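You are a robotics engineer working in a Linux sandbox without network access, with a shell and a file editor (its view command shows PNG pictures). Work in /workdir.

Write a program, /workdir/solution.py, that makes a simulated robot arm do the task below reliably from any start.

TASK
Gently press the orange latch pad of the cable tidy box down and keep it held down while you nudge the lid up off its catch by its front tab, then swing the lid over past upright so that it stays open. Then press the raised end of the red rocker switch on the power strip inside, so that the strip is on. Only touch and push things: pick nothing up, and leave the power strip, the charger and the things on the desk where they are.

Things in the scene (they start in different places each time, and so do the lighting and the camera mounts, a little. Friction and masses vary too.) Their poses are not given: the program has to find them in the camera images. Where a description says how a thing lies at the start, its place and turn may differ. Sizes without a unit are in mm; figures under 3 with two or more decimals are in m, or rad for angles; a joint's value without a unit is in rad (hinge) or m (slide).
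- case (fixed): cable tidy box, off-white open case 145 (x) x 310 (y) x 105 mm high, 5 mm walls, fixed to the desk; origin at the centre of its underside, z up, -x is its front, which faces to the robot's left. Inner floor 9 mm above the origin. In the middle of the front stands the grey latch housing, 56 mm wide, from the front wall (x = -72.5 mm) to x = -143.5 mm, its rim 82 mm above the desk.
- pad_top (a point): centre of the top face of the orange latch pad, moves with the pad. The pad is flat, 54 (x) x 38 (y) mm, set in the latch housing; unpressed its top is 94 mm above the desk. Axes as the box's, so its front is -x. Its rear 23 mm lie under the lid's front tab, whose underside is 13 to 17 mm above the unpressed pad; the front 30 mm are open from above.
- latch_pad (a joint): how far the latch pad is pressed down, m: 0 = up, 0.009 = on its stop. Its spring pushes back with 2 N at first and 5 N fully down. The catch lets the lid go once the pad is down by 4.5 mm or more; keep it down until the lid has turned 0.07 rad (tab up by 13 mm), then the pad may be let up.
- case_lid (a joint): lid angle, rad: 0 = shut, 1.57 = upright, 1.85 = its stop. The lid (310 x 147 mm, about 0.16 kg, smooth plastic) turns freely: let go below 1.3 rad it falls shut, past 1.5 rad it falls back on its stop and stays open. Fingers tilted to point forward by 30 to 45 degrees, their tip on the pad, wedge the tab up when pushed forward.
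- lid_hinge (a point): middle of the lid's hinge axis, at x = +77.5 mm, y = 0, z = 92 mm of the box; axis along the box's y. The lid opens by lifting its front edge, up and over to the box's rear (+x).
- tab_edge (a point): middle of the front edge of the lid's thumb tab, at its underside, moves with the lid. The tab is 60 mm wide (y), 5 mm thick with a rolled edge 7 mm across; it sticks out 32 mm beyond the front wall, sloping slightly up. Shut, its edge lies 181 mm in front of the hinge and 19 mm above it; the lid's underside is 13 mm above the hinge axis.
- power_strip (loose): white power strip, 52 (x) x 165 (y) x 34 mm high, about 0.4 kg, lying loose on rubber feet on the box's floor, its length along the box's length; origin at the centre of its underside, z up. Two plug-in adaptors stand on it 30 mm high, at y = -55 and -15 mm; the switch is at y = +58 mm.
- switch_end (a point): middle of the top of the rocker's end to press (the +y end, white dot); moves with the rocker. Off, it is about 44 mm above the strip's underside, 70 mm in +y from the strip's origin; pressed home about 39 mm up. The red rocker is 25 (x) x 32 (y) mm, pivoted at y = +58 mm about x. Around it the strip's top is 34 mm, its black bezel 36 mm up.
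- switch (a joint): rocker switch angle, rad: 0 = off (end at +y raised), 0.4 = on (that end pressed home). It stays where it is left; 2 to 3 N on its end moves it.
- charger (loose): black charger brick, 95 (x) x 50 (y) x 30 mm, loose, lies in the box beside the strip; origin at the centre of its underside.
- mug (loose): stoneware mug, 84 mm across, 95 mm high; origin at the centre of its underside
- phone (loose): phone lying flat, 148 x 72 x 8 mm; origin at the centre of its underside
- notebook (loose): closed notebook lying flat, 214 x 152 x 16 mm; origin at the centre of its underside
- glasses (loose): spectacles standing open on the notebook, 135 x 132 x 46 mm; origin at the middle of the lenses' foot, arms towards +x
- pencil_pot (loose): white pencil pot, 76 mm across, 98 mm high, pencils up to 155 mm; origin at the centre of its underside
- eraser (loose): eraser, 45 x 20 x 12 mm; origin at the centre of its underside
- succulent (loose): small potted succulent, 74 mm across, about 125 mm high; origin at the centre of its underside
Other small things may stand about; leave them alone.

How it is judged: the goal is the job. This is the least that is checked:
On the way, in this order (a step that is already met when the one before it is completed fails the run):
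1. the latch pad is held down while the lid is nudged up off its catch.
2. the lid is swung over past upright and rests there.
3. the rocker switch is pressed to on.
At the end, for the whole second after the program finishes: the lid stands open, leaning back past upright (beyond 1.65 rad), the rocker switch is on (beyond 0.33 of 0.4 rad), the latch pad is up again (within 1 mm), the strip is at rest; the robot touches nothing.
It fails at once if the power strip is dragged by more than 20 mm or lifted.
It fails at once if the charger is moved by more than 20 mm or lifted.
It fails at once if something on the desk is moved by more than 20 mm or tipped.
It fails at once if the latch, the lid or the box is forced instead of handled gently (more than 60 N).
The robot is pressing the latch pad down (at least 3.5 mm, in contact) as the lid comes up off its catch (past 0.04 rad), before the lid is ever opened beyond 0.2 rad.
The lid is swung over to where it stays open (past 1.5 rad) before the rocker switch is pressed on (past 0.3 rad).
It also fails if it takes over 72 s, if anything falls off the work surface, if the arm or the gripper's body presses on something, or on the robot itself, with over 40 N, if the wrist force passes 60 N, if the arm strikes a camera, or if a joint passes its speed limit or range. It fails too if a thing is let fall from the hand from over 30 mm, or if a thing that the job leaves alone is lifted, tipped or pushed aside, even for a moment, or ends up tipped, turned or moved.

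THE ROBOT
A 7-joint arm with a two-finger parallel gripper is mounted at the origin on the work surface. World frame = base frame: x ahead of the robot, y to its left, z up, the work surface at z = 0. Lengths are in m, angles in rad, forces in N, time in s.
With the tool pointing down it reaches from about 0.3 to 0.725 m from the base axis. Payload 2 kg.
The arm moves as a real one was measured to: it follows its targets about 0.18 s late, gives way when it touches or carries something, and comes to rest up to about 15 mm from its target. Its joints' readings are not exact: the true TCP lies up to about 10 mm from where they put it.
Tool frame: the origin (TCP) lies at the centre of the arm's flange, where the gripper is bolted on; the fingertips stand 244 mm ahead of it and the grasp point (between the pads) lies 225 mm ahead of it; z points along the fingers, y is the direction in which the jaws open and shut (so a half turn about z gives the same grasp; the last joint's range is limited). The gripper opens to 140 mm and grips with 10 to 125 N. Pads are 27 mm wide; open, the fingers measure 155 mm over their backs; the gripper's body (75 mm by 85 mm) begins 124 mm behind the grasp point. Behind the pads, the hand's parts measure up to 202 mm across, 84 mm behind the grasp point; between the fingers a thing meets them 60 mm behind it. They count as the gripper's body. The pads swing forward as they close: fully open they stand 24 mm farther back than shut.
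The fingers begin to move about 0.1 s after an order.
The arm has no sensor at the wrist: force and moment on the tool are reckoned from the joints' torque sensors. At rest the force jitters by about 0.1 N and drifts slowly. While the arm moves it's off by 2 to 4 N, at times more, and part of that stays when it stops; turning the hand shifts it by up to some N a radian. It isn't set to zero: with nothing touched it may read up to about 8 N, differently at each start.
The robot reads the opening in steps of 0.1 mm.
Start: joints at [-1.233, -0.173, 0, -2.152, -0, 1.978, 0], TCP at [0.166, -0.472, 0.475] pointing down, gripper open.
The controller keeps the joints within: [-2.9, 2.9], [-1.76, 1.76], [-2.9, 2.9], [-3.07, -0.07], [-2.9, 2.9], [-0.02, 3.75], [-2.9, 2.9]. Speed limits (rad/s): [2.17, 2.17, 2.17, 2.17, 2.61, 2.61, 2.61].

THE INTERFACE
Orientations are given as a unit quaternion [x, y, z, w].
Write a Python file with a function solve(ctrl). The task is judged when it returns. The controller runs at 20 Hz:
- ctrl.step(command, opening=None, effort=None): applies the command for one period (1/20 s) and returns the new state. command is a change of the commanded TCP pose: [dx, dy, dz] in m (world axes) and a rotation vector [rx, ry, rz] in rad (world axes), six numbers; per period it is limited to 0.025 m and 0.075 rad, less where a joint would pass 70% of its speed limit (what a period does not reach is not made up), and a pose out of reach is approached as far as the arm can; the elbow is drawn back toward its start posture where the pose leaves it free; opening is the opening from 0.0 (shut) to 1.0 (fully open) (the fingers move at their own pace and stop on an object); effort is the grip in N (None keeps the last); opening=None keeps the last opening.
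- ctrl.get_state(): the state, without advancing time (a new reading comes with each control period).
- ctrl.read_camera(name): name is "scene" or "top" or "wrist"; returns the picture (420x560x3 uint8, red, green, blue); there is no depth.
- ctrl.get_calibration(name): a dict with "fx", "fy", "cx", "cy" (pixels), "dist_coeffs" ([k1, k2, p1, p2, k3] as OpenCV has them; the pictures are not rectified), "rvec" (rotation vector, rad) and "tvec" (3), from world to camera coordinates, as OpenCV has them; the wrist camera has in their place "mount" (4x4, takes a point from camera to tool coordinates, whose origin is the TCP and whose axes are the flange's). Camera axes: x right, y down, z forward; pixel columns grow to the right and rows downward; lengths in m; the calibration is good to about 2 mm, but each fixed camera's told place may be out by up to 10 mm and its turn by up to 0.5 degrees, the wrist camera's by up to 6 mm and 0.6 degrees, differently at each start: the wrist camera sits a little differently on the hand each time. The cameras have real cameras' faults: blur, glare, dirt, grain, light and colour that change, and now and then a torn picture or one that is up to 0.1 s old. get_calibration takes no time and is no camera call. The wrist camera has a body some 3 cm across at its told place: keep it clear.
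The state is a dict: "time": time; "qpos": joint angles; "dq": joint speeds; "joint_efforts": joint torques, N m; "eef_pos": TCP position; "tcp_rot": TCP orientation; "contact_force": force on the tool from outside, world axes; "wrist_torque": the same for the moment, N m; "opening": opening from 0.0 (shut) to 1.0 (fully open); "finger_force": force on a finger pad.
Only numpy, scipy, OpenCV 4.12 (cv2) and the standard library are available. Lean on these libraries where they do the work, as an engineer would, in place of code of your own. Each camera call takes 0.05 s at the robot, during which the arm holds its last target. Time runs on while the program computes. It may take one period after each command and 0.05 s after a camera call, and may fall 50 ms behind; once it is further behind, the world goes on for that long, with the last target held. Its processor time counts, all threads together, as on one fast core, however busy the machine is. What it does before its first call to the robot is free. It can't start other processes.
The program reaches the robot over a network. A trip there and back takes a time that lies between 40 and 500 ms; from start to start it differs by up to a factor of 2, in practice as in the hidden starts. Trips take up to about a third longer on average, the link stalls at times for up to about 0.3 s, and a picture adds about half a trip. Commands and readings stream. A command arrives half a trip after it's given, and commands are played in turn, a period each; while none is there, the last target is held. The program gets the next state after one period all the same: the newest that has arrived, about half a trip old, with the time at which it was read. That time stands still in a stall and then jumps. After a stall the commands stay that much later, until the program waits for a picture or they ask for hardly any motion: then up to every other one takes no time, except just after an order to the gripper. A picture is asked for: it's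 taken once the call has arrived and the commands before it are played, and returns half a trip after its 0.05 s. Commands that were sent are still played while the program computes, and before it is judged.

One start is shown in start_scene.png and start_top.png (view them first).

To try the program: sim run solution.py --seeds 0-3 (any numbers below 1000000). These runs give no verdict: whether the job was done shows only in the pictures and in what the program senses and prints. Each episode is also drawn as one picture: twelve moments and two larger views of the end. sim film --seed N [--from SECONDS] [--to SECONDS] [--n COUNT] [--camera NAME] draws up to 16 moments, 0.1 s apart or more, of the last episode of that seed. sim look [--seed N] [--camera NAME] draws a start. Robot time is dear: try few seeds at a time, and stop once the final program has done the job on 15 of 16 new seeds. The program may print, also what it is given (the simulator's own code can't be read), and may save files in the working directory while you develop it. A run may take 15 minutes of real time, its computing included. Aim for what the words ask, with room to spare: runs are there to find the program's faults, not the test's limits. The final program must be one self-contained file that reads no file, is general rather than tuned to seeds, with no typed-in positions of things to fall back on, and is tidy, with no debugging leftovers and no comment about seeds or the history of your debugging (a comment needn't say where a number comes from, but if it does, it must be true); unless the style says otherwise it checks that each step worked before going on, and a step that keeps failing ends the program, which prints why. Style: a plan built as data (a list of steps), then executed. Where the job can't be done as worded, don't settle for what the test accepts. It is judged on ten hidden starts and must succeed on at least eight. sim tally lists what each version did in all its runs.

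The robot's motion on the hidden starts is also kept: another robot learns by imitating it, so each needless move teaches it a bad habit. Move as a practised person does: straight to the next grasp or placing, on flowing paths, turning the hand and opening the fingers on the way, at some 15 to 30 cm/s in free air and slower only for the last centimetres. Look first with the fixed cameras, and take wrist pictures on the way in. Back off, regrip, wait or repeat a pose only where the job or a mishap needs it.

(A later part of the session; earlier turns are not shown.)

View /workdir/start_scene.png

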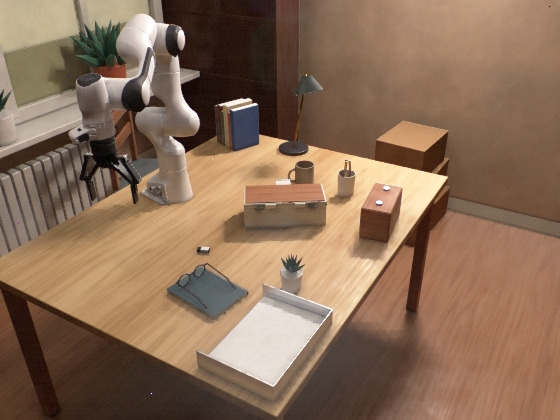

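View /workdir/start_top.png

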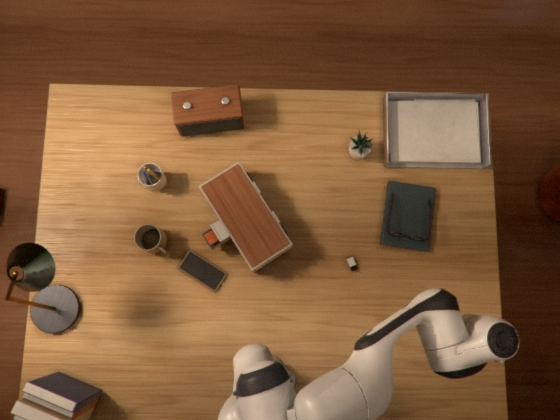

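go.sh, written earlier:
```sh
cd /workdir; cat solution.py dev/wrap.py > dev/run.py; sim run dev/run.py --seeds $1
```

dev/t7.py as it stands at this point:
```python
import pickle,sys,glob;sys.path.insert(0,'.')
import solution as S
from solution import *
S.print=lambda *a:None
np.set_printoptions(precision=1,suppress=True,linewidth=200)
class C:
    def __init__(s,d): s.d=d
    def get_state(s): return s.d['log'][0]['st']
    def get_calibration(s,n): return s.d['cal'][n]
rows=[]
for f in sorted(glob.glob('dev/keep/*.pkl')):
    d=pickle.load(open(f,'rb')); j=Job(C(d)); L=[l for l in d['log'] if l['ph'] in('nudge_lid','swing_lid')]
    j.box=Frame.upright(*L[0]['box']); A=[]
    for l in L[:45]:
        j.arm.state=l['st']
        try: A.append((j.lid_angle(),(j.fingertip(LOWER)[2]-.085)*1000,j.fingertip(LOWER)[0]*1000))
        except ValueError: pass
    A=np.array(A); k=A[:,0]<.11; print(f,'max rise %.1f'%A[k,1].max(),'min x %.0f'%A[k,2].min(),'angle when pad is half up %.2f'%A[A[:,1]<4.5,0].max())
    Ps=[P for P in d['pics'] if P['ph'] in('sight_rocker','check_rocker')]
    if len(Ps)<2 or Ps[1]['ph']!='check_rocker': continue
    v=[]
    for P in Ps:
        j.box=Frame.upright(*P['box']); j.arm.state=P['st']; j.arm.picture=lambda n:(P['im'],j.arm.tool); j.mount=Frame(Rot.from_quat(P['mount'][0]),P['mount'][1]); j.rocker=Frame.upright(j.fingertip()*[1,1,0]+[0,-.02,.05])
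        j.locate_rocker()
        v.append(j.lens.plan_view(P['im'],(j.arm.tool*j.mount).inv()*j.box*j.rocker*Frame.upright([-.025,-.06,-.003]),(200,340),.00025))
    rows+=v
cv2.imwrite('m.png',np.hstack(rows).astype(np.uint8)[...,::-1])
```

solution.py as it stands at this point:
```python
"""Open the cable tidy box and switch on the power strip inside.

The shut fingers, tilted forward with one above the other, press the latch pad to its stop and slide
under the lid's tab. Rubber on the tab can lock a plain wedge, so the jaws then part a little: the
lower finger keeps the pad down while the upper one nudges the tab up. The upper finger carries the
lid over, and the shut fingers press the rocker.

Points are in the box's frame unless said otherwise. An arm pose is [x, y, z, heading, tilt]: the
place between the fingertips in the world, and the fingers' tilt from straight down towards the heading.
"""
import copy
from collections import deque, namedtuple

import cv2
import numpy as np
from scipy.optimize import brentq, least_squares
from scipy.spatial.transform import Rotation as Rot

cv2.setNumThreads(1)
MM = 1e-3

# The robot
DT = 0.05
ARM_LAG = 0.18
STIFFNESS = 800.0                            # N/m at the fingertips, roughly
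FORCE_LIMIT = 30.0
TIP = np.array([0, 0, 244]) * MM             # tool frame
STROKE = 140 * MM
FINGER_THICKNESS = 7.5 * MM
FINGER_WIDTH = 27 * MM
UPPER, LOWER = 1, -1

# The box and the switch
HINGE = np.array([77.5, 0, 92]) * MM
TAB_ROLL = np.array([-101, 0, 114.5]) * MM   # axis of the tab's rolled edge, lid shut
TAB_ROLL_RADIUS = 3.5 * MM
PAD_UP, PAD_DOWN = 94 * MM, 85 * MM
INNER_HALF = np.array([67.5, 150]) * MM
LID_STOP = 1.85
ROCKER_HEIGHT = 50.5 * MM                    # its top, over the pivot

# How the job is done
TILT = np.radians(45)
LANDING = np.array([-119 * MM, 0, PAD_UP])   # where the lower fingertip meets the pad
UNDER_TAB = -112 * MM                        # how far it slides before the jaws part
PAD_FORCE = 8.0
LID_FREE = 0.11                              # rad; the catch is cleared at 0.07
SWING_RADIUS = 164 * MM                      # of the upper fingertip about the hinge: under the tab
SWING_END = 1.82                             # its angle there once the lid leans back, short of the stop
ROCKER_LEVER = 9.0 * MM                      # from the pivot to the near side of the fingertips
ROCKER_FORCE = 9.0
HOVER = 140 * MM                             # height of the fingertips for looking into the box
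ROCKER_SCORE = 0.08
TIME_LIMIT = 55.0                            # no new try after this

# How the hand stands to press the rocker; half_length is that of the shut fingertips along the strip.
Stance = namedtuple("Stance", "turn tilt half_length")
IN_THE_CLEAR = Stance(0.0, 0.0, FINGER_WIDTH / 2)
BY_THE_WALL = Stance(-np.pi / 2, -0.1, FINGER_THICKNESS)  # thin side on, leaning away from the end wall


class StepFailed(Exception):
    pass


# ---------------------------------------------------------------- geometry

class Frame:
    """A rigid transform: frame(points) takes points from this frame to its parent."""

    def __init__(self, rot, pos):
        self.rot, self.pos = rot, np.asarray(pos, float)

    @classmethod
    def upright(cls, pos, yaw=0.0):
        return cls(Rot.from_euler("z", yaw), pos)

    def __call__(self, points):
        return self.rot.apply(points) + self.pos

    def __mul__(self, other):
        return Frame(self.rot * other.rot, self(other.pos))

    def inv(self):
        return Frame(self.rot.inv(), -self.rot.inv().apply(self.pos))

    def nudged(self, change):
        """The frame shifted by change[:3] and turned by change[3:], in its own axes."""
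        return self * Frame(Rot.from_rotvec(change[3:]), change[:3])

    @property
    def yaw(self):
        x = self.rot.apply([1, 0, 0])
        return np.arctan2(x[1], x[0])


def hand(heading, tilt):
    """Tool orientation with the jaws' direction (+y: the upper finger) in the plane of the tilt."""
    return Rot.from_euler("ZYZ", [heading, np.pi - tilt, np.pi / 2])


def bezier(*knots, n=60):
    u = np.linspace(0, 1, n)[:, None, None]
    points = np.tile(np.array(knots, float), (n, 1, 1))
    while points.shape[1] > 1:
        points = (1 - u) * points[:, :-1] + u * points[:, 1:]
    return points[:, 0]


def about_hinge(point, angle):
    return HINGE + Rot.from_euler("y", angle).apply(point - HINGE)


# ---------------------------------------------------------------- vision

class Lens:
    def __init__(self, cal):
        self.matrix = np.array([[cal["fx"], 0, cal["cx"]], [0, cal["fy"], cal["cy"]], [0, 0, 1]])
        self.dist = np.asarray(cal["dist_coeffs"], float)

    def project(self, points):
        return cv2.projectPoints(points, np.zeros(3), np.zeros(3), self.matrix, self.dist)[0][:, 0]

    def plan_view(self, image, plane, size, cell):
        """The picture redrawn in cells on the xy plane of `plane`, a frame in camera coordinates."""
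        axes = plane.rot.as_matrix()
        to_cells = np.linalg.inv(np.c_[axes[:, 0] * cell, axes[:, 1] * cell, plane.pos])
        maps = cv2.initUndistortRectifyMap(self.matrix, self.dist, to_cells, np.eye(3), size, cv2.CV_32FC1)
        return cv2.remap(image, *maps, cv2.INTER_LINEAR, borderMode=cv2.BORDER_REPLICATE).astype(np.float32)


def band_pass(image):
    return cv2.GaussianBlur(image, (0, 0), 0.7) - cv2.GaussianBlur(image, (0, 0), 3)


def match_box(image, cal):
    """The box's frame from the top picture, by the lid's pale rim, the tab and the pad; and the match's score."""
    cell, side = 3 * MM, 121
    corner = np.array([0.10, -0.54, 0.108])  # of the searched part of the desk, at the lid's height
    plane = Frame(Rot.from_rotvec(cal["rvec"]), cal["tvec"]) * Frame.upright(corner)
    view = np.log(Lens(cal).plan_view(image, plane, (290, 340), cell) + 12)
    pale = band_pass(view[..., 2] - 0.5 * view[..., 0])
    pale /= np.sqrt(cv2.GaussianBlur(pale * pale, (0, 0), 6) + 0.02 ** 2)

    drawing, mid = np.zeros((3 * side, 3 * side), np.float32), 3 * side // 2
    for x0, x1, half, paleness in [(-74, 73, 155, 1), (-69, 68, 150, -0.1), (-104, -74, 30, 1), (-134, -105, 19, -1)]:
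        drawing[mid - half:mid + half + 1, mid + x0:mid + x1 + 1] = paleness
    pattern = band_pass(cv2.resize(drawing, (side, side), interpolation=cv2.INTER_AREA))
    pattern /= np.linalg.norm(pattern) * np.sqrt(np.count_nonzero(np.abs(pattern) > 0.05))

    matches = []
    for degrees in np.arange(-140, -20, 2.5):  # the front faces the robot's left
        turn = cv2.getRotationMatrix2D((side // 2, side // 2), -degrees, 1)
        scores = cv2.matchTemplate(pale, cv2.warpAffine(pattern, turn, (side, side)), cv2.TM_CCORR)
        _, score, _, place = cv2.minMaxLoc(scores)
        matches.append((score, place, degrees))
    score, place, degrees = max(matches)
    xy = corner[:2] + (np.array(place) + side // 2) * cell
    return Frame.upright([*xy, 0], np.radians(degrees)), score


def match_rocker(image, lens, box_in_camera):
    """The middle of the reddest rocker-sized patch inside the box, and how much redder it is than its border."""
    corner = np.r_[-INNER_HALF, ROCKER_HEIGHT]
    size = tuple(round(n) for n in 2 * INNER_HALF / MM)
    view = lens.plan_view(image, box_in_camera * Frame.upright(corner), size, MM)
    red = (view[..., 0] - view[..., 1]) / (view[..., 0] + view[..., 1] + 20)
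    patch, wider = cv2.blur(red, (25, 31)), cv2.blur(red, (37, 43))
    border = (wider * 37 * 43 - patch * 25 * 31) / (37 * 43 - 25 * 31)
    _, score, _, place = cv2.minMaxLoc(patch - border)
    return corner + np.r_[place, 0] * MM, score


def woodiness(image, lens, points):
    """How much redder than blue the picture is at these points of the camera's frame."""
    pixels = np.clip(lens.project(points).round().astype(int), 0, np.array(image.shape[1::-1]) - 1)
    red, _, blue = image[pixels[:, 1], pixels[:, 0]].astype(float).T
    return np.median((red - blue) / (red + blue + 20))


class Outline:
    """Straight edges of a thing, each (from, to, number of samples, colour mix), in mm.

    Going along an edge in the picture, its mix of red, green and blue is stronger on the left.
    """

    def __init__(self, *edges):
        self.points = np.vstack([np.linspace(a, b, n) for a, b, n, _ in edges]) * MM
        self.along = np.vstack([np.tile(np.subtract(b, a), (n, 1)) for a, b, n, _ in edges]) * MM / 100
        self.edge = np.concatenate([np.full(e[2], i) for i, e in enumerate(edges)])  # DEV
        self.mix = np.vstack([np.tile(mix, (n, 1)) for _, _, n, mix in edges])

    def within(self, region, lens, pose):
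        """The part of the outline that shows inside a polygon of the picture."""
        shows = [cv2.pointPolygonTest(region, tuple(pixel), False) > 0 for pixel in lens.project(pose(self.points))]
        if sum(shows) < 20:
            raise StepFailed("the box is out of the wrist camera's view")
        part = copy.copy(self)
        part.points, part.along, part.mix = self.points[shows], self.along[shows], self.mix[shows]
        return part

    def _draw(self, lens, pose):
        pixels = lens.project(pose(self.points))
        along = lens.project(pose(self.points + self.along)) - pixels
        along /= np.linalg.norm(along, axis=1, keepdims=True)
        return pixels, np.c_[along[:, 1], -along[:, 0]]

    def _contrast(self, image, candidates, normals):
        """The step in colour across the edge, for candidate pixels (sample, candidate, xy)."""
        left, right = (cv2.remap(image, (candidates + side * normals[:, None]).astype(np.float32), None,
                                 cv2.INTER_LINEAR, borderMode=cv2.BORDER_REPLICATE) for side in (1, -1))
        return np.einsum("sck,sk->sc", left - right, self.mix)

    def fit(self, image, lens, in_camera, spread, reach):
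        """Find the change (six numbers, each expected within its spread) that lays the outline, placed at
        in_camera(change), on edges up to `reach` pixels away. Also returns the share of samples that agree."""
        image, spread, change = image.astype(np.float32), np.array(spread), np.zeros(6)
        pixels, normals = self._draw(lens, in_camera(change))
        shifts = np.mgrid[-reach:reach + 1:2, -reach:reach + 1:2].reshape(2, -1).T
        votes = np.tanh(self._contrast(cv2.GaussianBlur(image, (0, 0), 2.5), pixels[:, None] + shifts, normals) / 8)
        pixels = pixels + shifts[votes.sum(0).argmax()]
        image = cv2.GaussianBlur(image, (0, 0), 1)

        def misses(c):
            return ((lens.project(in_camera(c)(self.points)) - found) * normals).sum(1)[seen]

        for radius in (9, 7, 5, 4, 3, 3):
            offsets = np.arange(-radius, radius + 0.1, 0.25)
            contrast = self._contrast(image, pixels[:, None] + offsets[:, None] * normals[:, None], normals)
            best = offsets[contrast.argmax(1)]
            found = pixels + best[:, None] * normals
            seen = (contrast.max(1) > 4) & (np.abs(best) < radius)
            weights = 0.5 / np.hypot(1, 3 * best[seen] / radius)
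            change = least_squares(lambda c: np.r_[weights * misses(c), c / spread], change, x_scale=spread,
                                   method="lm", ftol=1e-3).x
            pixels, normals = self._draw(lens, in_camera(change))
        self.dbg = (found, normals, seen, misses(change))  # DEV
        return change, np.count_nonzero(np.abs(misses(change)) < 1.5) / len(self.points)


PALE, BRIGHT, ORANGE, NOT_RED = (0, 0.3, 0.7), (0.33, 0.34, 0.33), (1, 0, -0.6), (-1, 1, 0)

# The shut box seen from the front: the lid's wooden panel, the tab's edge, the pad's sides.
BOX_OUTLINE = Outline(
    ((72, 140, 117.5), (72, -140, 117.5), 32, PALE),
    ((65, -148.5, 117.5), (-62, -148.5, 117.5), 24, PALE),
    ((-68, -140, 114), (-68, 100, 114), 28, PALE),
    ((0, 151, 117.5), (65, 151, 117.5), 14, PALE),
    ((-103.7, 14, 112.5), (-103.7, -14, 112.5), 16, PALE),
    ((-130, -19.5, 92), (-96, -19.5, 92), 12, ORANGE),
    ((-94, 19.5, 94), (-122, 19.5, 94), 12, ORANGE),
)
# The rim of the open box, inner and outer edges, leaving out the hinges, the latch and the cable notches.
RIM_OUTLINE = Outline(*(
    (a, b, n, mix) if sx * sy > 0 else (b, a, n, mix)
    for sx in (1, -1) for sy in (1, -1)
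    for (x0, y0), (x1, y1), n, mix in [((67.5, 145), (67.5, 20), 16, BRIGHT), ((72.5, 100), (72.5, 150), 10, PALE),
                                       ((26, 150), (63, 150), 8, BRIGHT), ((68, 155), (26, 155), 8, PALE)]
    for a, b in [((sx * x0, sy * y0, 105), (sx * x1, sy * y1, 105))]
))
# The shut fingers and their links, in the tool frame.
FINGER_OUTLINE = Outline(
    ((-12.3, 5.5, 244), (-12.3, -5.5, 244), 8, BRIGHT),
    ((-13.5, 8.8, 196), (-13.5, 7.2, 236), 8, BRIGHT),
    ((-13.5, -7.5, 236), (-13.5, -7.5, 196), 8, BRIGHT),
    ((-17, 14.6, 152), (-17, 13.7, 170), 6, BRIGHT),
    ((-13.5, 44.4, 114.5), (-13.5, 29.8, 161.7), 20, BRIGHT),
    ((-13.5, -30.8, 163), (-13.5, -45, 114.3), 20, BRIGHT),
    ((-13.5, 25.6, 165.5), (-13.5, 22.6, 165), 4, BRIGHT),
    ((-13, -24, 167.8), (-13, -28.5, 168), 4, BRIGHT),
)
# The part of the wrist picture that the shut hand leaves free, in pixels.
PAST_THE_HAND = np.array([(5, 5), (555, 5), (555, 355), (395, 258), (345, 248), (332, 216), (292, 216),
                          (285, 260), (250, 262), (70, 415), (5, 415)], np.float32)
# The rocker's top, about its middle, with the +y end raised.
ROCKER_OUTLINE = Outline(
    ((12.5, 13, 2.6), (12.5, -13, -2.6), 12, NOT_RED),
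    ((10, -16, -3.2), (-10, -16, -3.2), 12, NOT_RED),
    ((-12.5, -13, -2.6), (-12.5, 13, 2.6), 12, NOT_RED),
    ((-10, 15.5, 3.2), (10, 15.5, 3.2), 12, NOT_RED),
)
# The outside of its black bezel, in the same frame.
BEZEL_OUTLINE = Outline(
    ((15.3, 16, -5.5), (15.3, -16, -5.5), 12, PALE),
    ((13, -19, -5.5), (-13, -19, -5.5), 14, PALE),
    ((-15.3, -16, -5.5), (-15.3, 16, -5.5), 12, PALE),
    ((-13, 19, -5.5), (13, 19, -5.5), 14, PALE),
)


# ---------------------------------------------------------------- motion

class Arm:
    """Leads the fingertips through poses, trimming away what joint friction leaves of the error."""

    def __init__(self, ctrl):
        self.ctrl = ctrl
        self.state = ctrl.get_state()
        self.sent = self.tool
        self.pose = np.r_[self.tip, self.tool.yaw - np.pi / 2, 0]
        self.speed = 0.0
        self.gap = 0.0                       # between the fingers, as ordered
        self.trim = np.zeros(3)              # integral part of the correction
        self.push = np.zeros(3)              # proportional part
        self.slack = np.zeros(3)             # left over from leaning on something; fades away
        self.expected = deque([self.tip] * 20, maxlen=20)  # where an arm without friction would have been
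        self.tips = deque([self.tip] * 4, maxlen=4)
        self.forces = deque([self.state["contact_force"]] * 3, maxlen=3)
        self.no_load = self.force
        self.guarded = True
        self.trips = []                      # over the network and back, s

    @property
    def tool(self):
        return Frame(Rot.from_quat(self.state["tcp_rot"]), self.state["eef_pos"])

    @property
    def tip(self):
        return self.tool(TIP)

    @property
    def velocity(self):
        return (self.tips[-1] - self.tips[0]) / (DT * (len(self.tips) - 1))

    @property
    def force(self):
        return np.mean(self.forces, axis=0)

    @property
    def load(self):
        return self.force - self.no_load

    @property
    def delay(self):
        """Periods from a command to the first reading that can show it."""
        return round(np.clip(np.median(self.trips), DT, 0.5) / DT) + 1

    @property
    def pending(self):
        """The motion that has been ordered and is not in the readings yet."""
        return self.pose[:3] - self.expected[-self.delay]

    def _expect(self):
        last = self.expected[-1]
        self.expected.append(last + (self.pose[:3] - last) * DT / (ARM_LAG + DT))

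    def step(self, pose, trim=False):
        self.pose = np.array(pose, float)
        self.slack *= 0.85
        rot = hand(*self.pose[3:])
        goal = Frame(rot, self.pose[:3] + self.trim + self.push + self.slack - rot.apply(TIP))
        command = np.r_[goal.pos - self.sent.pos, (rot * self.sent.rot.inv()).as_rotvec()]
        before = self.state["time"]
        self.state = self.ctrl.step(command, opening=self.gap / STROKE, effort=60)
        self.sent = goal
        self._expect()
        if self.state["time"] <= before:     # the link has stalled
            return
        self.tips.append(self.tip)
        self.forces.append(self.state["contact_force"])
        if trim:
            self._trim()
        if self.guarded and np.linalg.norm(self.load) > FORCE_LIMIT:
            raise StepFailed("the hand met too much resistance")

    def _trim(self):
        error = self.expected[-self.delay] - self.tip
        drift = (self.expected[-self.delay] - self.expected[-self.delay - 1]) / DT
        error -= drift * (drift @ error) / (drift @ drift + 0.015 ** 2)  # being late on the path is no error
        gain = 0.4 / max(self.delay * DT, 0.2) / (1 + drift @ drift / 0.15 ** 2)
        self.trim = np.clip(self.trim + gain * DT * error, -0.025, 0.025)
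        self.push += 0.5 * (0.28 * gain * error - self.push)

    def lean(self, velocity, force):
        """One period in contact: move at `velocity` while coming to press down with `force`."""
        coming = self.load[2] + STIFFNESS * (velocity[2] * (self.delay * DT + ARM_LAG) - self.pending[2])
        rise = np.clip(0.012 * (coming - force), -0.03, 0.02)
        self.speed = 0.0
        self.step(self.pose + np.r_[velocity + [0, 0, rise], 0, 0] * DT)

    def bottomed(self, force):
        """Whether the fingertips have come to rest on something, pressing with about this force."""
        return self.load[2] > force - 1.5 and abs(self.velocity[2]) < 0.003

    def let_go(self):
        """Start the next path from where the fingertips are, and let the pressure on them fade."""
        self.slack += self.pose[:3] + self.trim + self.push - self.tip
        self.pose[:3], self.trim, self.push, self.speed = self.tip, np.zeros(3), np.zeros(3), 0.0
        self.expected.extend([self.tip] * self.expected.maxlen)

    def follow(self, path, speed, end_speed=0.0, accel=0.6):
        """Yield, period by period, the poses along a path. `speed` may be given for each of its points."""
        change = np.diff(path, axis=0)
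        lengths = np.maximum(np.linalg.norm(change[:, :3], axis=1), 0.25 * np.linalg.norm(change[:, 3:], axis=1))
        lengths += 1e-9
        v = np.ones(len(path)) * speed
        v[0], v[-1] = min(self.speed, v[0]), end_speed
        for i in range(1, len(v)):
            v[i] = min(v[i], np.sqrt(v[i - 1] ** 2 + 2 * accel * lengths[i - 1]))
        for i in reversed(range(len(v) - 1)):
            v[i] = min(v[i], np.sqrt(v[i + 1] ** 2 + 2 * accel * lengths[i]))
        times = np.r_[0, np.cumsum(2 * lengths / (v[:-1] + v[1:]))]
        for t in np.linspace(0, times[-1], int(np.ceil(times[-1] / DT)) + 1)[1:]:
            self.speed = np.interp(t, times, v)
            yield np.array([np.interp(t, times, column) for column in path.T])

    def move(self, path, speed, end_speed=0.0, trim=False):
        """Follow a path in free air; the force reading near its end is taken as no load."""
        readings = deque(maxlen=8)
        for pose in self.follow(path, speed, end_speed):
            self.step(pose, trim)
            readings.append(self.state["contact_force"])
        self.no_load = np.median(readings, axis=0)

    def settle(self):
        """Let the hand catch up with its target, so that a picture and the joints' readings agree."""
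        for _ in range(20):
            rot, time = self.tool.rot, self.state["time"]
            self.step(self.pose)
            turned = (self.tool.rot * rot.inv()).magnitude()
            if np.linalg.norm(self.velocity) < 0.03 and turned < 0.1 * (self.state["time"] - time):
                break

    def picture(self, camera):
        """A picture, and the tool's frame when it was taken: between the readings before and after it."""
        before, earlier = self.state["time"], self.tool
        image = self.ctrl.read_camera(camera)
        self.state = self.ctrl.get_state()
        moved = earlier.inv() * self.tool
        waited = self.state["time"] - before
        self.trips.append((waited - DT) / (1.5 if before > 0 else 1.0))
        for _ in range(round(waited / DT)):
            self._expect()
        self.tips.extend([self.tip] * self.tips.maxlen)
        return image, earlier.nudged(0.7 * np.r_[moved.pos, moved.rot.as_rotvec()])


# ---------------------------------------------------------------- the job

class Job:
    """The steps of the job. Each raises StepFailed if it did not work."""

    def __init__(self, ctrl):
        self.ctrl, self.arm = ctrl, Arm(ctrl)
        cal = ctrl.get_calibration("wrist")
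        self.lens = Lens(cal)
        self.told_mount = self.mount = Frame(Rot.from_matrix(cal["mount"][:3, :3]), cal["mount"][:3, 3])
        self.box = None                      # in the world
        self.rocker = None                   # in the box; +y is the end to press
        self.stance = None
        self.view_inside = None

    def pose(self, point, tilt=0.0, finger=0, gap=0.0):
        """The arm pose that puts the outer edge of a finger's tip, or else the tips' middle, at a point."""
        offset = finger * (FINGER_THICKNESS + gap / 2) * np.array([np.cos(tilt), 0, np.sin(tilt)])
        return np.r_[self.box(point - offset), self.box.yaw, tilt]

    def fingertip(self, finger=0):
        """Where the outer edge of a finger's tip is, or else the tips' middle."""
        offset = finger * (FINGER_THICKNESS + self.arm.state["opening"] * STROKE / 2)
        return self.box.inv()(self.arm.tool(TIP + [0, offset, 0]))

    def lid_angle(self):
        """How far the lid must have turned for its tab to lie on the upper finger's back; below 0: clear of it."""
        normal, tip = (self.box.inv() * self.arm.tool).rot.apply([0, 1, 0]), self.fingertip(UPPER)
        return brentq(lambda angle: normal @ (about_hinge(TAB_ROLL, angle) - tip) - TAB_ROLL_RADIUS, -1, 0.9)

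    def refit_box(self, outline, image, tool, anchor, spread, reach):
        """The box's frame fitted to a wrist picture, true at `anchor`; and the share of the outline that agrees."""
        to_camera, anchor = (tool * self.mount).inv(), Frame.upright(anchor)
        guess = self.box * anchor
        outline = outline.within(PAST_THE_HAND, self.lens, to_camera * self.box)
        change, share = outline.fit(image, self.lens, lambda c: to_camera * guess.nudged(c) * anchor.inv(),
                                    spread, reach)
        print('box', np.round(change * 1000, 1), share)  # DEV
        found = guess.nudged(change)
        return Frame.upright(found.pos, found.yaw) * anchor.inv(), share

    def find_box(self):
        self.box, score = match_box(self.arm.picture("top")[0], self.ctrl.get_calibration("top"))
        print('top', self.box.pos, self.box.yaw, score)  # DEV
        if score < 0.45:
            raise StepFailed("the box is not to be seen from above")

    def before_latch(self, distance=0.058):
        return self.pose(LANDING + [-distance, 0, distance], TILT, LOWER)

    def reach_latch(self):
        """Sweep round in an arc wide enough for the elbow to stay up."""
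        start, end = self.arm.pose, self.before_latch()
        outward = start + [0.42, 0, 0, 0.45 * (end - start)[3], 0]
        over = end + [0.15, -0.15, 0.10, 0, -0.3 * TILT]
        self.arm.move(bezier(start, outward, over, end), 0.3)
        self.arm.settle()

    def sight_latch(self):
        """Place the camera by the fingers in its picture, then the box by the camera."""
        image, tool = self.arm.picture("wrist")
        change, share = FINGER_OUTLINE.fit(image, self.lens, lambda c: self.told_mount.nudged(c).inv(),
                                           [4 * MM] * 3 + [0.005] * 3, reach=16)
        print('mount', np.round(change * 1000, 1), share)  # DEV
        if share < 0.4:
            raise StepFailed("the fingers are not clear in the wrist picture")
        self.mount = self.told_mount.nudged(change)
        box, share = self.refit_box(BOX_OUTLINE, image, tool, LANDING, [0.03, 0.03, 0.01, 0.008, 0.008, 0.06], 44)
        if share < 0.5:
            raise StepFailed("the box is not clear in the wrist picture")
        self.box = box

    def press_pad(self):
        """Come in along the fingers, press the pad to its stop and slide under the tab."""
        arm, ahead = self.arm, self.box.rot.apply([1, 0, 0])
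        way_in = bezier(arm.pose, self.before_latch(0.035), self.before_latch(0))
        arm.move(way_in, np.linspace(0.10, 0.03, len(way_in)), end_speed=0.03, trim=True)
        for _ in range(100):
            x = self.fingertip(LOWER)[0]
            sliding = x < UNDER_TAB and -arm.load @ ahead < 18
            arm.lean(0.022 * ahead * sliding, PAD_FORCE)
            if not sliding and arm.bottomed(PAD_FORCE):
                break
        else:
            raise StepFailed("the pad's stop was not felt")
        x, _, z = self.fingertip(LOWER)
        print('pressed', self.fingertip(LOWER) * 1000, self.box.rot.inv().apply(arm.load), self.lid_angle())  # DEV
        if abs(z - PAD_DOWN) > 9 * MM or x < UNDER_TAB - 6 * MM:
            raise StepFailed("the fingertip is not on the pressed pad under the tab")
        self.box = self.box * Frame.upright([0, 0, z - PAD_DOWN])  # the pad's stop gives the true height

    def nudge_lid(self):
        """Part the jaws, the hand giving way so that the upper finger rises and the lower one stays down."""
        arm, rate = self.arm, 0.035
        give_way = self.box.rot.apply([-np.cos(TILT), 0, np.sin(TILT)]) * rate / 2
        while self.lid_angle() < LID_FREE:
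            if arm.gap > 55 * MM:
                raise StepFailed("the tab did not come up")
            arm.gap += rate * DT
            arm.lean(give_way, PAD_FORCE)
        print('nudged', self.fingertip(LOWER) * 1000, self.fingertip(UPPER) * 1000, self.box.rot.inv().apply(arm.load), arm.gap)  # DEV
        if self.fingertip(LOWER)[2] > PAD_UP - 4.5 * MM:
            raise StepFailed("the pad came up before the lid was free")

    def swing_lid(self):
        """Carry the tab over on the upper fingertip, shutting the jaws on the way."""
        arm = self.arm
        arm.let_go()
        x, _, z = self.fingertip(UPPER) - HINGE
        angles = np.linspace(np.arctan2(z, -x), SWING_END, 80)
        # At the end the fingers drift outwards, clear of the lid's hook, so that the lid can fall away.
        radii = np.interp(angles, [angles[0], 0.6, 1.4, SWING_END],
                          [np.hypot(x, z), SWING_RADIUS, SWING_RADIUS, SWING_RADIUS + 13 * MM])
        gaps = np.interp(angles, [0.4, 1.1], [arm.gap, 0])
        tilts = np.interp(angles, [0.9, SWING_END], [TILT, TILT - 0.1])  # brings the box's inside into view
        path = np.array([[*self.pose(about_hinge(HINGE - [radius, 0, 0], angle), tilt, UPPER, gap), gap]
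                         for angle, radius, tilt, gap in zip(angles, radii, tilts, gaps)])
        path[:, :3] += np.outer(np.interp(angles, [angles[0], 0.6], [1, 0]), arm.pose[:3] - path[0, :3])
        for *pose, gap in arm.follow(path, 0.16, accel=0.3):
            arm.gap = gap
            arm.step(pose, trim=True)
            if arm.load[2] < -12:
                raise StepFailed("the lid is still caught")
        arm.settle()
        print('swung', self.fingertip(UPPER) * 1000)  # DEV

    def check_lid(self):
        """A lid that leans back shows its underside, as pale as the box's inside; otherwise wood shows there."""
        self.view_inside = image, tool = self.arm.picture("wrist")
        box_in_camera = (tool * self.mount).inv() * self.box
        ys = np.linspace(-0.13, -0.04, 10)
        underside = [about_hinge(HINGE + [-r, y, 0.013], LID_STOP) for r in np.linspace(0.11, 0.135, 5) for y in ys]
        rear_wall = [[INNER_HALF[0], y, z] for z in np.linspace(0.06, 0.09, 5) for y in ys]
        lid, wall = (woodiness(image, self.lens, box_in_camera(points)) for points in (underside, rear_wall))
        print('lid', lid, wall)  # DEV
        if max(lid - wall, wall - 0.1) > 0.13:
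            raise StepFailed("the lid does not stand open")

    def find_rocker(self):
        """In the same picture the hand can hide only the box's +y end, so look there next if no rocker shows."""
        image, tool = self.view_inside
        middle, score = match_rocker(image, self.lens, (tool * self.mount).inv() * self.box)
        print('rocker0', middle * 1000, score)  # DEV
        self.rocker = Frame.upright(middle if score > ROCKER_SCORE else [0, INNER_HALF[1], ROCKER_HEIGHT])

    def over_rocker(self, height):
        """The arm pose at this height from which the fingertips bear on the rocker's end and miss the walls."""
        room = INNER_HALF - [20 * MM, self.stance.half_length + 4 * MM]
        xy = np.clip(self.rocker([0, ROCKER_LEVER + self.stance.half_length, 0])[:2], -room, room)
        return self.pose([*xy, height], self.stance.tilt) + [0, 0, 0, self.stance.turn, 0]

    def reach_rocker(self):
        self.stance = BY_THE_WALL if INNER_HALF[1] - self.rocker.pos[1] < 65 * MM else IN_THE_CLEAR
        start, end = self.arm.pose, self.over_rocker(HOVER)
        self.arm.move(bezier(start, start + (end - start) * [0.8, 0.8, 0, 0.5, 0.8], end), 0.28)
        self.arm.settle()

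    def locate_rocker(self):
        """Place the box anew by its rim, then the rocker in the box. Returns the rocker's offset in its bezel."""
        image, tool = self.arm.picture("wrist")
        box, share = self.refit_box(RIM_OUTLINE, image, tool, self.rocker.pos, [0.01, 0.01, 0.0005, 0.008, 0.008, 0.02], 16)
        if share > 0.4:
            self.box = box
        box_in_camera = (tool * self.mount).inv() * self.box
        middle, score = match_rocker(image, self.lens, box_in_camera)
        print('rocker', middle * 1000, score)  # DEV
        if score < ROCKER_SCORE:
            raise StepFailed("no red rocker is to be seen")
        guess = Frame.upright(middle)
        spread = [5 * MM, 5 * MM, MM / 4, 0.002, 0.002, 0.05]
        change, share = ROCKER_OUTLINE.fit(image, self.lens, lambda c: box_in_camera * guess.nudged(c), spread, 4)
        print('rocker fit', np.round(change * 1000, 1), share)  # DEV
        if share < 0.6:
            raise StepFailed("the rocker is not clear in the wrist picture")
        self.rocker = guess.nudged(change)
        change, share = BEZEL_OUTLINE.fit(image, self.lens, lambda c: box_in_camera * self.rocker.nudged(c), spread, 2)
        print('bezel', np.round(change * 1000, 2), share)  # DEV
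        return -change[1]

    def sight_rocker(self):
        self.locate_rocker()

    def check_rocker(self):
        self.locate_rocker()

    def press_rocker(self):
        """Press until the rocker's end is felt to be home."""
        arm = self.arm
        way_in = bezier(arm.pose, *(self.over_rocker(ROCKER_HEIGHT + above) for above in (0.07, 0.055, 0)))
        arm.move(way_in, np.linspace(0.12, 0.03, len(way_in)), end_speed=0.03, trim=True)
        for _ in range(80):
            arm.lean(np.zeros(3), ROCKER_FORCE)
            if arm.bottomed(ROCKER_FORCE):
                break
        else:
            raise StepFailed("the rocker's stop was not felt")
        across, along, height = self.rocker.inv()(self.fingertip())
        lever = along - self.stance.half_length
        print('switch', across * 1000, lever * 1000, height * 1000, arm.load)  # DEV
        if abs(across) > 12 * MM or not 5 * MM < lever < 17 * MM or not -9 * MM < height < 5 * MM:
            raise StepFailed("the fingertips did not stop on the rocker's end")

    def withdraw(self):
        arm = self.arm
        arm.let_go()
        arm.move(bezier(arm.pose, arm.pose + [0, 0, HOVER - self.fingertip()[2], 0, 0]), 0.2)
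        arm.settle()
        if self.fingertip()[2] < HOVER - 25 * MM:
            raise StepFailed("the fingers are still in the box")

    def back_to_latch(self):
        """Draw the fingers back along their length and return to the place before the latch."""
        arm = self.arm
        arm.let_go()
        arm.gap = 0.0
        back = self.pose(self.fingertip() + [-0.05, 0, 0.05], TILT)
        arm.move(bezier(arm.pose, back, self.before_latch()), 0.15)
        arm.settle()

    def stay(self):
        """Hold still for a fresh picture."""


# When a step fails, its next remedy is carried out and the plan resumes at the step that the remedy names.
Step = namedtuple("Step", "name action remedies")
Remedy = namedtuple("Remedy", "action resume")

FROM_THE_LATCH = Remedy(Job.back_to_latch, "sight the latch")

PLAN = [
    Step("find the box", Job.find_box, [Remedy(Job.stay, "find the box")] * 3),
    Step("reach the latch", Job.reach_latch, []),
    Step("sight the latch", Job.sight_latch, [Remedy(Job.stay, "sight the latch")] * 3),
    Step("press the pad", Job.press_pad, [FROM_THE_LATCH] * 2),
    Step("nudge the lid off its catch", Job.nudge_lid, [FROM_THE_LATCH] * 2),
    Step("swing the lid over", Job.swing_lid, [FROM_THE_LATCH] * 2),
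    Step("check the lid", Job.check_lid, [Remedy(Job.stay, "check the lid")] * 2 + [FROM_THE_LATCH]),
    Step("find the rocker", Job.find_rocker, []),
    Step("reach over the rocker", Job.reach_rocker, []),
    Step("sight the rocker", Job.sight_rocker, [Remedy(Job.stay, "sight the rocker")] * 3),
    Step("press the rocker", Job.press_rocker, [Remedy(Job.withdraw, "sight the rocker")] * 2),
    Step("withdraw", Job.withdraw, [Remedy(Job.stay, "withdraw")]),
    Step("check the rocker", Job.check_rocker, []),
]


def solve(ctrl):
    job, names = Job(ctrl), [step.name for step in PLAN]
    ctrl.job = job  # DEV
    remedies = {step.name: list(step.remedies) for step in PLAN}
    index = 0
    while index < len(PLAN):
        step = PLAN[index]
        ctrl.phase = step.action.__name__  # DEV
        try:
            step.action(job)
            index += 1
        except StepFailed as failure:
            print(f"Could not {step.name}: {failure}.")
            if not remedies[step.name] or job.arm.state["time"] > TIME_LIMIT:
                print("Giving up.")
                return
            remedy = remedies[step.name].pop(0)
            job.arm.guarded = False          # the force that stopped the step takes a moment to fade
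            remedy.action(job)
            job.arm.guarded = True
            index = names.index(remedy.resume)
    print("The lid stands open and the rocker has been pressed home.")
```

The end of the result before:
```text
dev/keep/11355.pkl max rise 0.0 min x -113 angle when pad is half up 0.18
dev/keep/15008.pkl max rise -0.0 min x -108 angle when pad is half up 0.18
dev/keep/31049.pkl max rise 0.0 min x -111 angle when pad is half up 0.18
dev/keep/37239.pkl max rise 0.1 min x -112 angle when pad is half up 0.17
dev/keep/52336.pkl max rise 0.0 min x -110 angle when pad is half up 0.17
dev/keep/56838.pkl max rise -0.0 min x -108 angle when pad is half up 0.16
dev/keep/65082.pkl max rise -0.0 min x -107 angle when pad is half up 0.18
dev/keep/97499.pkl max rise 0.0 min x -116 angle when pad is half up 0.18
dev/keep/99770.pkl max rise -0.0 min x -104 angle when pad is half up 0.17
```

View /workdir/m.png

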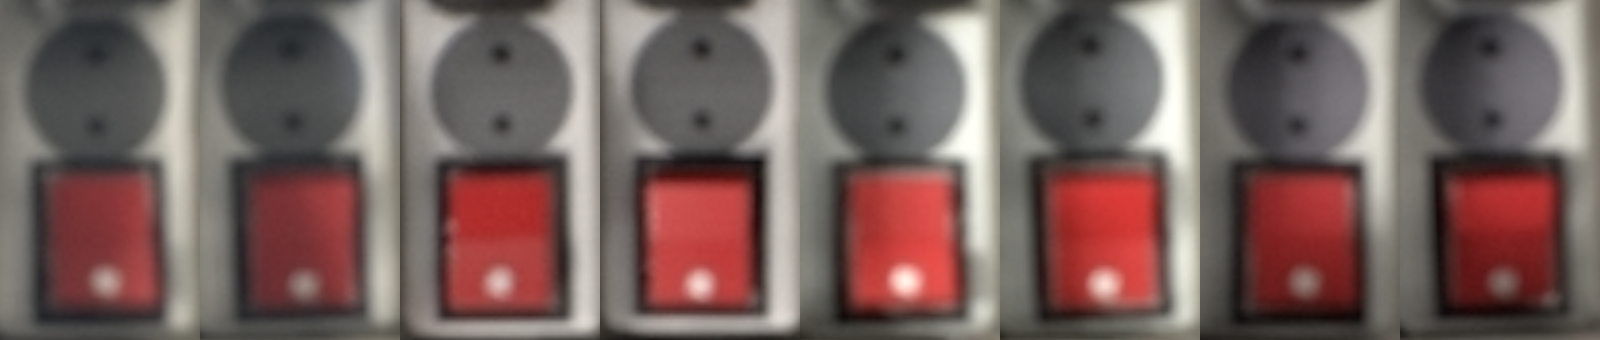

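```bash
cd /workdir; python3 - <<'E'
s=open('solution.py').read()
a=s.index("# The outside of its black bezel"); b=s.index("\n\n# ---------------------------------------------------------------- motion")
s=s[:a]+s[b:]
s=s.replace('''def woodiness(''','''def close_up(image, lens, rocker_in_camera):
    """The rocker and the socket beside it from above, in green light: x from -25, y from -65 mm."""
    plane = rocker_in_camera * Frame.upright([-25 * MM, -65 * MM, -3 * MM])
    return lens.plan_view(image, plane, (200, 370), CLOSE_UP_CELL)[..., 1]


def dot_shift(before, after):
    """How far the rocker's white dot has moved along the strip, against the socket, between two close-ups."""
    def shift(rows, columns, reach=32):
        around = after[rows[0] - reach:rows[1] + reach, columns[0] - reach:columns[1] + reach]
        scores = cv2.matchTemplate(around, before[slice(*rows), slice(*columns)], cv2.TM_CCOEFF_NORMED)
        return cv2.minMaxLoc(scores)[3][1] * CLOSE_UP_CELL

    return shift((278, 324), (72, 128)) - shift((50, 200), (34, 166))


def woodiness(''')
s=s.replace("ROCKER_SCORE = 0.08\n","").replace("TIME_LIMIT =","TIME_LIMIT =").replace("# How the hand stands","""# Vision
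ROCKER_SCORE = 0.11
CLOSE_UP_CELL = 0.25 * MM
DOT_SHIFT_ON = 1.0 * MM                      # switching on moves the dot by nearly twice this

# How the hand stands""").replace("TILT - 0.1]","TILT - 0.15]")
a=s.index("    def check_lid"); b=s.index("    def press_rocker")
s=s[:a]+'''    def look_inside(self):
        """See that the lid stays open, and where in the box to go next."""
        image, tool = self.arm.picture("wrist")
        box_in_camera = (tool * self.mount).inv() * self.box
        middle, score = match_rocker(image, self.lens, box_in_camera)
        ys = np.linspace(-0.13, -0.04, 10)
        underside = [about_hinge(HINGE + [-r, y, 0.013], LID_STOP) for r in np.linspace(0.11, 0.135, 5) for y in ys]
        rear_wall = [[INNER_HALF[0], y, z] for z in np.linspace(0.06, 0.09, 5) for y in ys]
        lid, wall = (woodiness(image, self.lens, box_in_camera(points)) for points in (underside, rear_wall))
        print('lid', lid, wall, 'rocker0', middle * 1000, score)  # DEV
        if score > ROCKER_SCORE:
            self.aim = Frame.upright(middle)
        elif wall < 0.15 and lid < wall + 0.13:  # both pale, so open: search the end that the hand hides from here
            self.aim = Frame.upright([0, INNER_HALF[1], 0])
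        else:
            raise StepFailed("the lid does not stand open")

    def over(self, rocker, height):
        """The arm pose at this height from which the fingertips bear on the rocker's end and miss the walls."""
        room = INNER_HALF - [20 * MM, self.stance.half_length + 4 * MM]
        xy = np.clip(rocker([0, ROCKER_LEVER + self.stance.half_length, 0])[:2], -room, room)
        return self.pose([*xy, height], self.stance.tilt) + [0, 0, 0, self.stance.turn, 0]

    def reach_rocker(self):
        self.stance = BY_THE_WALL if INNER_HALF[1] - self.aim.pos[1] < 65 * MM else IN_THE_CLEAR
        start, end = self.arm.pose, self.over(self.aim, HOVER)
        self.arm.move(bezier(start, start + (end - start) * [0.8, 0.8, 0, 0.5, 0.8], end), 0.28)
        self.arm.settle()

    def sight_rocker(self):
        """Place the box anew by its rim, then the rocker in the box."""
        image, tool = self.arm.picture("wrist")
        box, share = self.refit_box(RIM_OUTLINE, image, tool, self.aim.pos, [0.01, 0.01, MM / 2, 0.008, 0.008, 0.02], 16)
        if share > 0.4:
            self.box = box
        box_in_camera = (tool * self.mount).inv() * self.box
        middle, score = match_rocker(image, self.lens, box_in_camera)
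        if score < ROCKER_SCORE:
            raise StepFailed("no red rocker is to be seen")
        guess = Frame.upright(middle)
        if abs(middle[1] - self.fingertip()[1]) > 60 * MM:
            self.aim = guess
            raise StepFailed("the rocker is elsewhere in the box")
        change, share = ROCKER_OUTLINE.fit(image, self.lens, lambda c: box_in_camera * guess.nudged(c),
                                           [5 * MM, 5 * MM, MM / 4, 0.002, 0.002, 0.05], reach=4)
        print('rocker', middle * 1000, score, np.round(change * 1000, 1), share)  # DEV
        if share < 0.6:
            raise StepFailed("the rocker is not clear in the wrist picture")
        self.aim = self.rocker = guess.nudged(change)
        if self.rocker_off is None:
            self.rocker_off = close_up(image, self.lens, box_in_camera * self.rocker)

'''+s[b:]
s=s.replace("self.over_rocker(ROCKER_HEIGHT + above)","self.over(self.rocker, ROCKER_HEIGHT + above)")
s=s.replace("        self.stance = None\n        self.view_inside = None","        self.aim = None                      # in the box: where to look for the rocker\n        self.stance = None\n        self.rocker_off = None               # its close-up before it was pressed")
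s=s.replace("-9 * MM < height < 5 * MM","-9 * MM < height < 3 * MM")
s=s.replace('''    def back_to_latch''','''    def check_rocker(self):
        image, tool = self.arm.picture("wrist")
        now = close_up(image, self.lens, (tool * self.mount).inv() * self.box * self.rocker)
        print('dot', dot_shift(self.rocker_off, now) * 1000)  # DEV
        if dot_shift(self.rocker_off, now) < DOT_SHIFT_ON:
            raise StepFailed("it does not look tipped over")

    def back_to_latch''')
s=s.replace('"""Hold still for a fresh picture."""','"""The remedy that needs no move."""')
a=s.index("FROM_THE_LATCH = ")
s=s[:a]+'''
def again(step, times):
    return [Remedy(Job.stay, step)] * times


FROM_THE_LATCH = [Remedy(Job.back_to_latch, "sight the latch")] * 2

PLAN = [
    Step("find the box", Job.find_box, again("find the box", 3)),
    Step("reach the latch", Job.reach_latch, []),
    Step("sight the latch", Job.sight_latch, again("sight the latch", 3)),
    Step("press the pad", Job.press_pad, FROM_THE_LATCH),
    Step("nudge the lid off its catch", Job.nudge_lid, FROM_THE_LATCH),
    Step("swing the lid over", Job.swing_lid, FROM_THE_LATCH),
    Step("look inside", Job.look_inside, again("look inside", 1) + FROM_THE_LATCH),
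    Step("reach over the rocker", Job.reach_rocker, []),
    Step("sight the rocker", Job.sight_rocker, again("reach over the rocker", 4)),
    Step("press the rocker", Job.press_rocker, [Remedy(Job.withdraw, "sight the rocker")] * 2),
    Step("withdraw", Job.withdraw, again("withdraw", 1)),
    Step("confirm the rocker", Job.check_rocker, again("confirm the rocker", 1) + again("sight the rocker", 1)),
]


def solve(ctrl):
    job, names = Job(ctrl), [step.name for step in PLAN]
    ctrl.job = job  # DEV
    untried = {step.name: list(step.remedies) for step in PLAN}
    index = 0
    while index < len(PLAN):
        step = PLAN[index]
        ctrl.phase = step.action.__name__  # DEV
        try:
            step.action(job)
            index += 1
        except StepFailed as failure:
            print(f"Could not {step.name}: {failure}.")
            if not untried[step.name] or job.arm.state["time"] > TIME_LIMIT:
                if step.remedies:
                    job.recover(step.remedies[0].action)
                print("Giving up.")
                return
            remedy = untried[step.name].pop(0)
            job.recover(remedy.action)
            index = names.index(remedy.resume)
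    print("Done: the lid stands open and the rocker is on.")
'''
s=s.replace('''    def back_to_latch''','''    def recover(self, action):
        """Carry out a remedy with the force guard off: the force that stopped the step takes a moment to fade."""
        self.arm.guarded = False
        action(self)
        self.arm.guarded = True

    def back_to_latch''')
open('solution.py','w').write(s)
E
cat > dev/t8.py <<'E'
exec(open('dev/t7.py').read().split('rows=[]')[0])
S.print=lambda *a: print(*a) if a[0]=='dot' else None
for f in sorted(glob.glob('dev/keep/*.pkl')):
    d=pickle.load(open(f,'rb')); j=Job(C(d)); Ps=[P for P in d['pics'] if P['ph'] in('sight_rocker','check_rocker')]
    if len(Ps)<2 or Ps[1]['ph']!='check_rocker': continue
    P=Ps[0]; j.box=Frame.upright(*P['box']); j.mount=Frame(Rot.from_quat(P['mount'][0]),P['mount'][1]); j.arm.picture=lambda n:(P['im'],j.arm.tool); j.arm.state=P['st']
    j.aim=Frame.upright(j.fingertip()*[1,1,0]+[0,-.02,.05]); j.sight_rocker(); print(f)
    for P in Ps[::-1]:
        j.arm.state=P['st']; j.arm.tool
        try: j.check_rocker()
        except StepFailed as e: print('  ',e)
E
python3 dev/t8.py; rm dev/logs/*; sh dev/go.sh 7-8 | grep -v -e '^    top'; sh dev/go.sh 10-11 | grep -v -e '^    top';  cp dev/logs/* dev/keep
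```

```text
dev/keep/11355.pkl
dot 1.7499999999999998
dot 0.0
   it does not look tipped over
dev/keep/37239.pkl
dot 1.2499999999999993
dot 0.0
   it does not look tipped over
dev/keep/56838.pkl
dot 1.7499999999999998
dot 0.0
   it does not look tipped over
dev/keep/65082.pkl
dot 2.0
dot 0.0
   it does not look tipped over
seed 7: ran (19.24 s, 0.17 s of it while the program computed)
  peaks (forces smoothed over 0.04 s; joint_speed as a share of its limit): {'wrist_N': 11.79, 'joint_speed': 0.48}
  printed:
    mount [ 1.3  0.6  1.2  2.9 -0.1  0.9] 0.9743589743589743
    box [-2.3  9.6  4.5  7.9 -6.1 -1.9] 0.9824561403508771
    pressed [-106.58378632    1.46724083   85.63357258] [-4.25654156 -2.14086677  8.04054573] -0.04150414965458545
    nudged [-109.90739145    2.41088201   84.59781142] [-81.44039738   2.13262023 113.96382612] [ 1.77267268 -3.21755688  5.77083973] 0.033250000000000016
    swung [118.90433622  -1.28265675 260.06986922]
    lid 0.0 -0.030170246701686866 rocker0 [ -5.5 -10.   50.5] 0.3318854570388794
    box [ 5.5  0.3  0.1 -5.2  0.1 -0.5] 0.7894736842105263
    rocker [-10.5 -16.   50.5] 0.3313239812850952 [ 0.3  1.9  0.  -0.  -0.  16.5] 0.9166666666666666
    switch -0.42215786648502895 11.947560935251294 -3.9086386034738947 [-1.80726977  1.0713863   7.58250079]
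    dot 1.7499999999999998
    Done: the lid stands open and the rocker is on.
    LOG /workdir/dev/logs/61448.pkl
seed 8: ran (21.83 s, 0.17 s of it while the program computed)
  peaks (forces smoothed over 0.04 s; joint_speed as a share of its limit): {'wrist_N': 11.34, 'joint_speed': 0.47}
  printed:
    mount [ 2.  -0.9  0.2  1.4 -2.7 -4.1] 0.9743589743589743
    box [-5.6 11.6  4.6  7.9 -5.1 22.5] 0.9823008849557522
    pressed [-104.2219764     2.95759471   84.99748958] [-4.24970164 -2.20118474  6.65414395] -0.03312371000103775
    nudged [-108.77504322    3.30497368   84.55489864] [-80.4977637    3.01017911 113.96490644] [0.31031936 0.6831321  6.32027602] 0.03675000000000002
    swung [118.85592038  -5.1369402  261.47311696]
    lid 0.0 0.05252546689303905 rocker0 [15.5 -8.  50.5] 0.2769489288330078
    box [ 6.2 -0.9  0.2 -7.   2.4 -4.1] 0.527027027027027
    rocker [ 10.5 -13.   50.5] 0.3117617070674896 [-0.3  0.7  0.  -0.   0.  -6.4] 1.0
    switch 0.37862544296785733 12.242221471216896 -3.67046243867257 [-0.85462035 -0.06947637  7.59658808]
    dot 2.0
    Done: the lid stands open and the rocker is on.
    LOG /workdir/dev/logs/9196.pkl
seed 7 drawn, picture: /workdir/pics/film_21_7.png
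seed 8 drawn, picture: /workdir/pics/film_21_8.png
2 run
seed 10: ran (20.34 s, 0.14 s of it while the program computed)
  peaks (forces smoothed over 0.04 s; joint_speed as a share of its limit): {'wrist_N': 10.19, 'joint_speed': 0.48}
  printed:
    mount [ 2.9 -1.5 -3.2  1.6  2.2 -0.2] 0.9615384615384616
    box [  9.1  13.1   4.1  18.5  -8.9 -11.2] 0.9043478260869565
    pressed [-106.25262152    2.53103231   86.75240152] [-4.16759325 -1.53062832  6.67834656] -0.033634473762346434
    nudged [-113.69409518    3.14595493   84.40681352] [-82.6008093    2.18648829 116.08720173] [ 0.11069653 -1.81540148  7.6314107 ] 0.03675000000000002
    swung [121.29671972  -6.54589176 265.60260458]
    lid 0.01338432122370937 0.0517740379461893 rocker0 [  3.5 110.   50.5] 0.2952549457550049
    box [ 4.9 -9.6 -0.   1.4  0.7  0.7] 0.75
    rocker [ -1.5 120.   50.5] 0.30238616466522217 [ 0.1 -2.   0.  -0.  -0.  10.7] 1.0
    switch -0.279817357033766 12.058999945753165 -2.9860446279434543 [-2.62127689  0.67379337  7.5566787 ]
    dot 2.5000000000000004
    Done: the lid stands open and the rocker is on.
    LOG /workdir/dev/logs/47791.pkl
seed 11: ran (19.82 s, 0.13 s of it while the program computed)
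  peaks (forces smoothed over 0.04 s; joint_speed as a share of its limit): {'wrist_N': 14.2, 'joint_speed': 0.45}
  printed:
    mount [-1.3 -3.2 -1.5 -0.4 -3.3 -2.1] 0.9615384615384616
    box [ 8.5 20.7  4.1  2.9 -0.5  4.5] 0.8879310344827587
    pressed [-104.99341158    0.99205022   85.92029656] [-6.8456309  -5.2821156   8.07952979] -0.03203341612538274
    nudged [-109.09579342    2.20920647   84.57935133] [-80.84218782   2.05618509 113.87440816] [-1.55082832 -5.20915713  7.93240354] 0.03500000000000002
    swung [116.8201991    1.56266257 259.44300257]
    lid 0.019230769230769232 0.03762376237623762 rocker0 [ -0.5 -10.   50.5] 0.2926676273345947
    box [ 5.3 -0.9  0.1 -4.8  0.6  0.1] 0.5774647887323944
    rocker [ -4.5 -12.   50.5] 0.21053546667099 [-0.6 -0.4  0.  -0.  -0.  19.6] 1.0
    switch 0.11328412768803459 11.68103329176627 -3.519025337808457 [-1.47187053  1.15090065  7.68336915]
    dot 1.7499999999999998
    Done: the lid stands open and the rocker is on.
    LOG /workdir/dev/logs/99770.pkl
seed 10 drawn, picture: /workdir/pics/film_23_10.png
seed 11 drawn, picture: /workdir/pics/film_23_11.png
2 run
```

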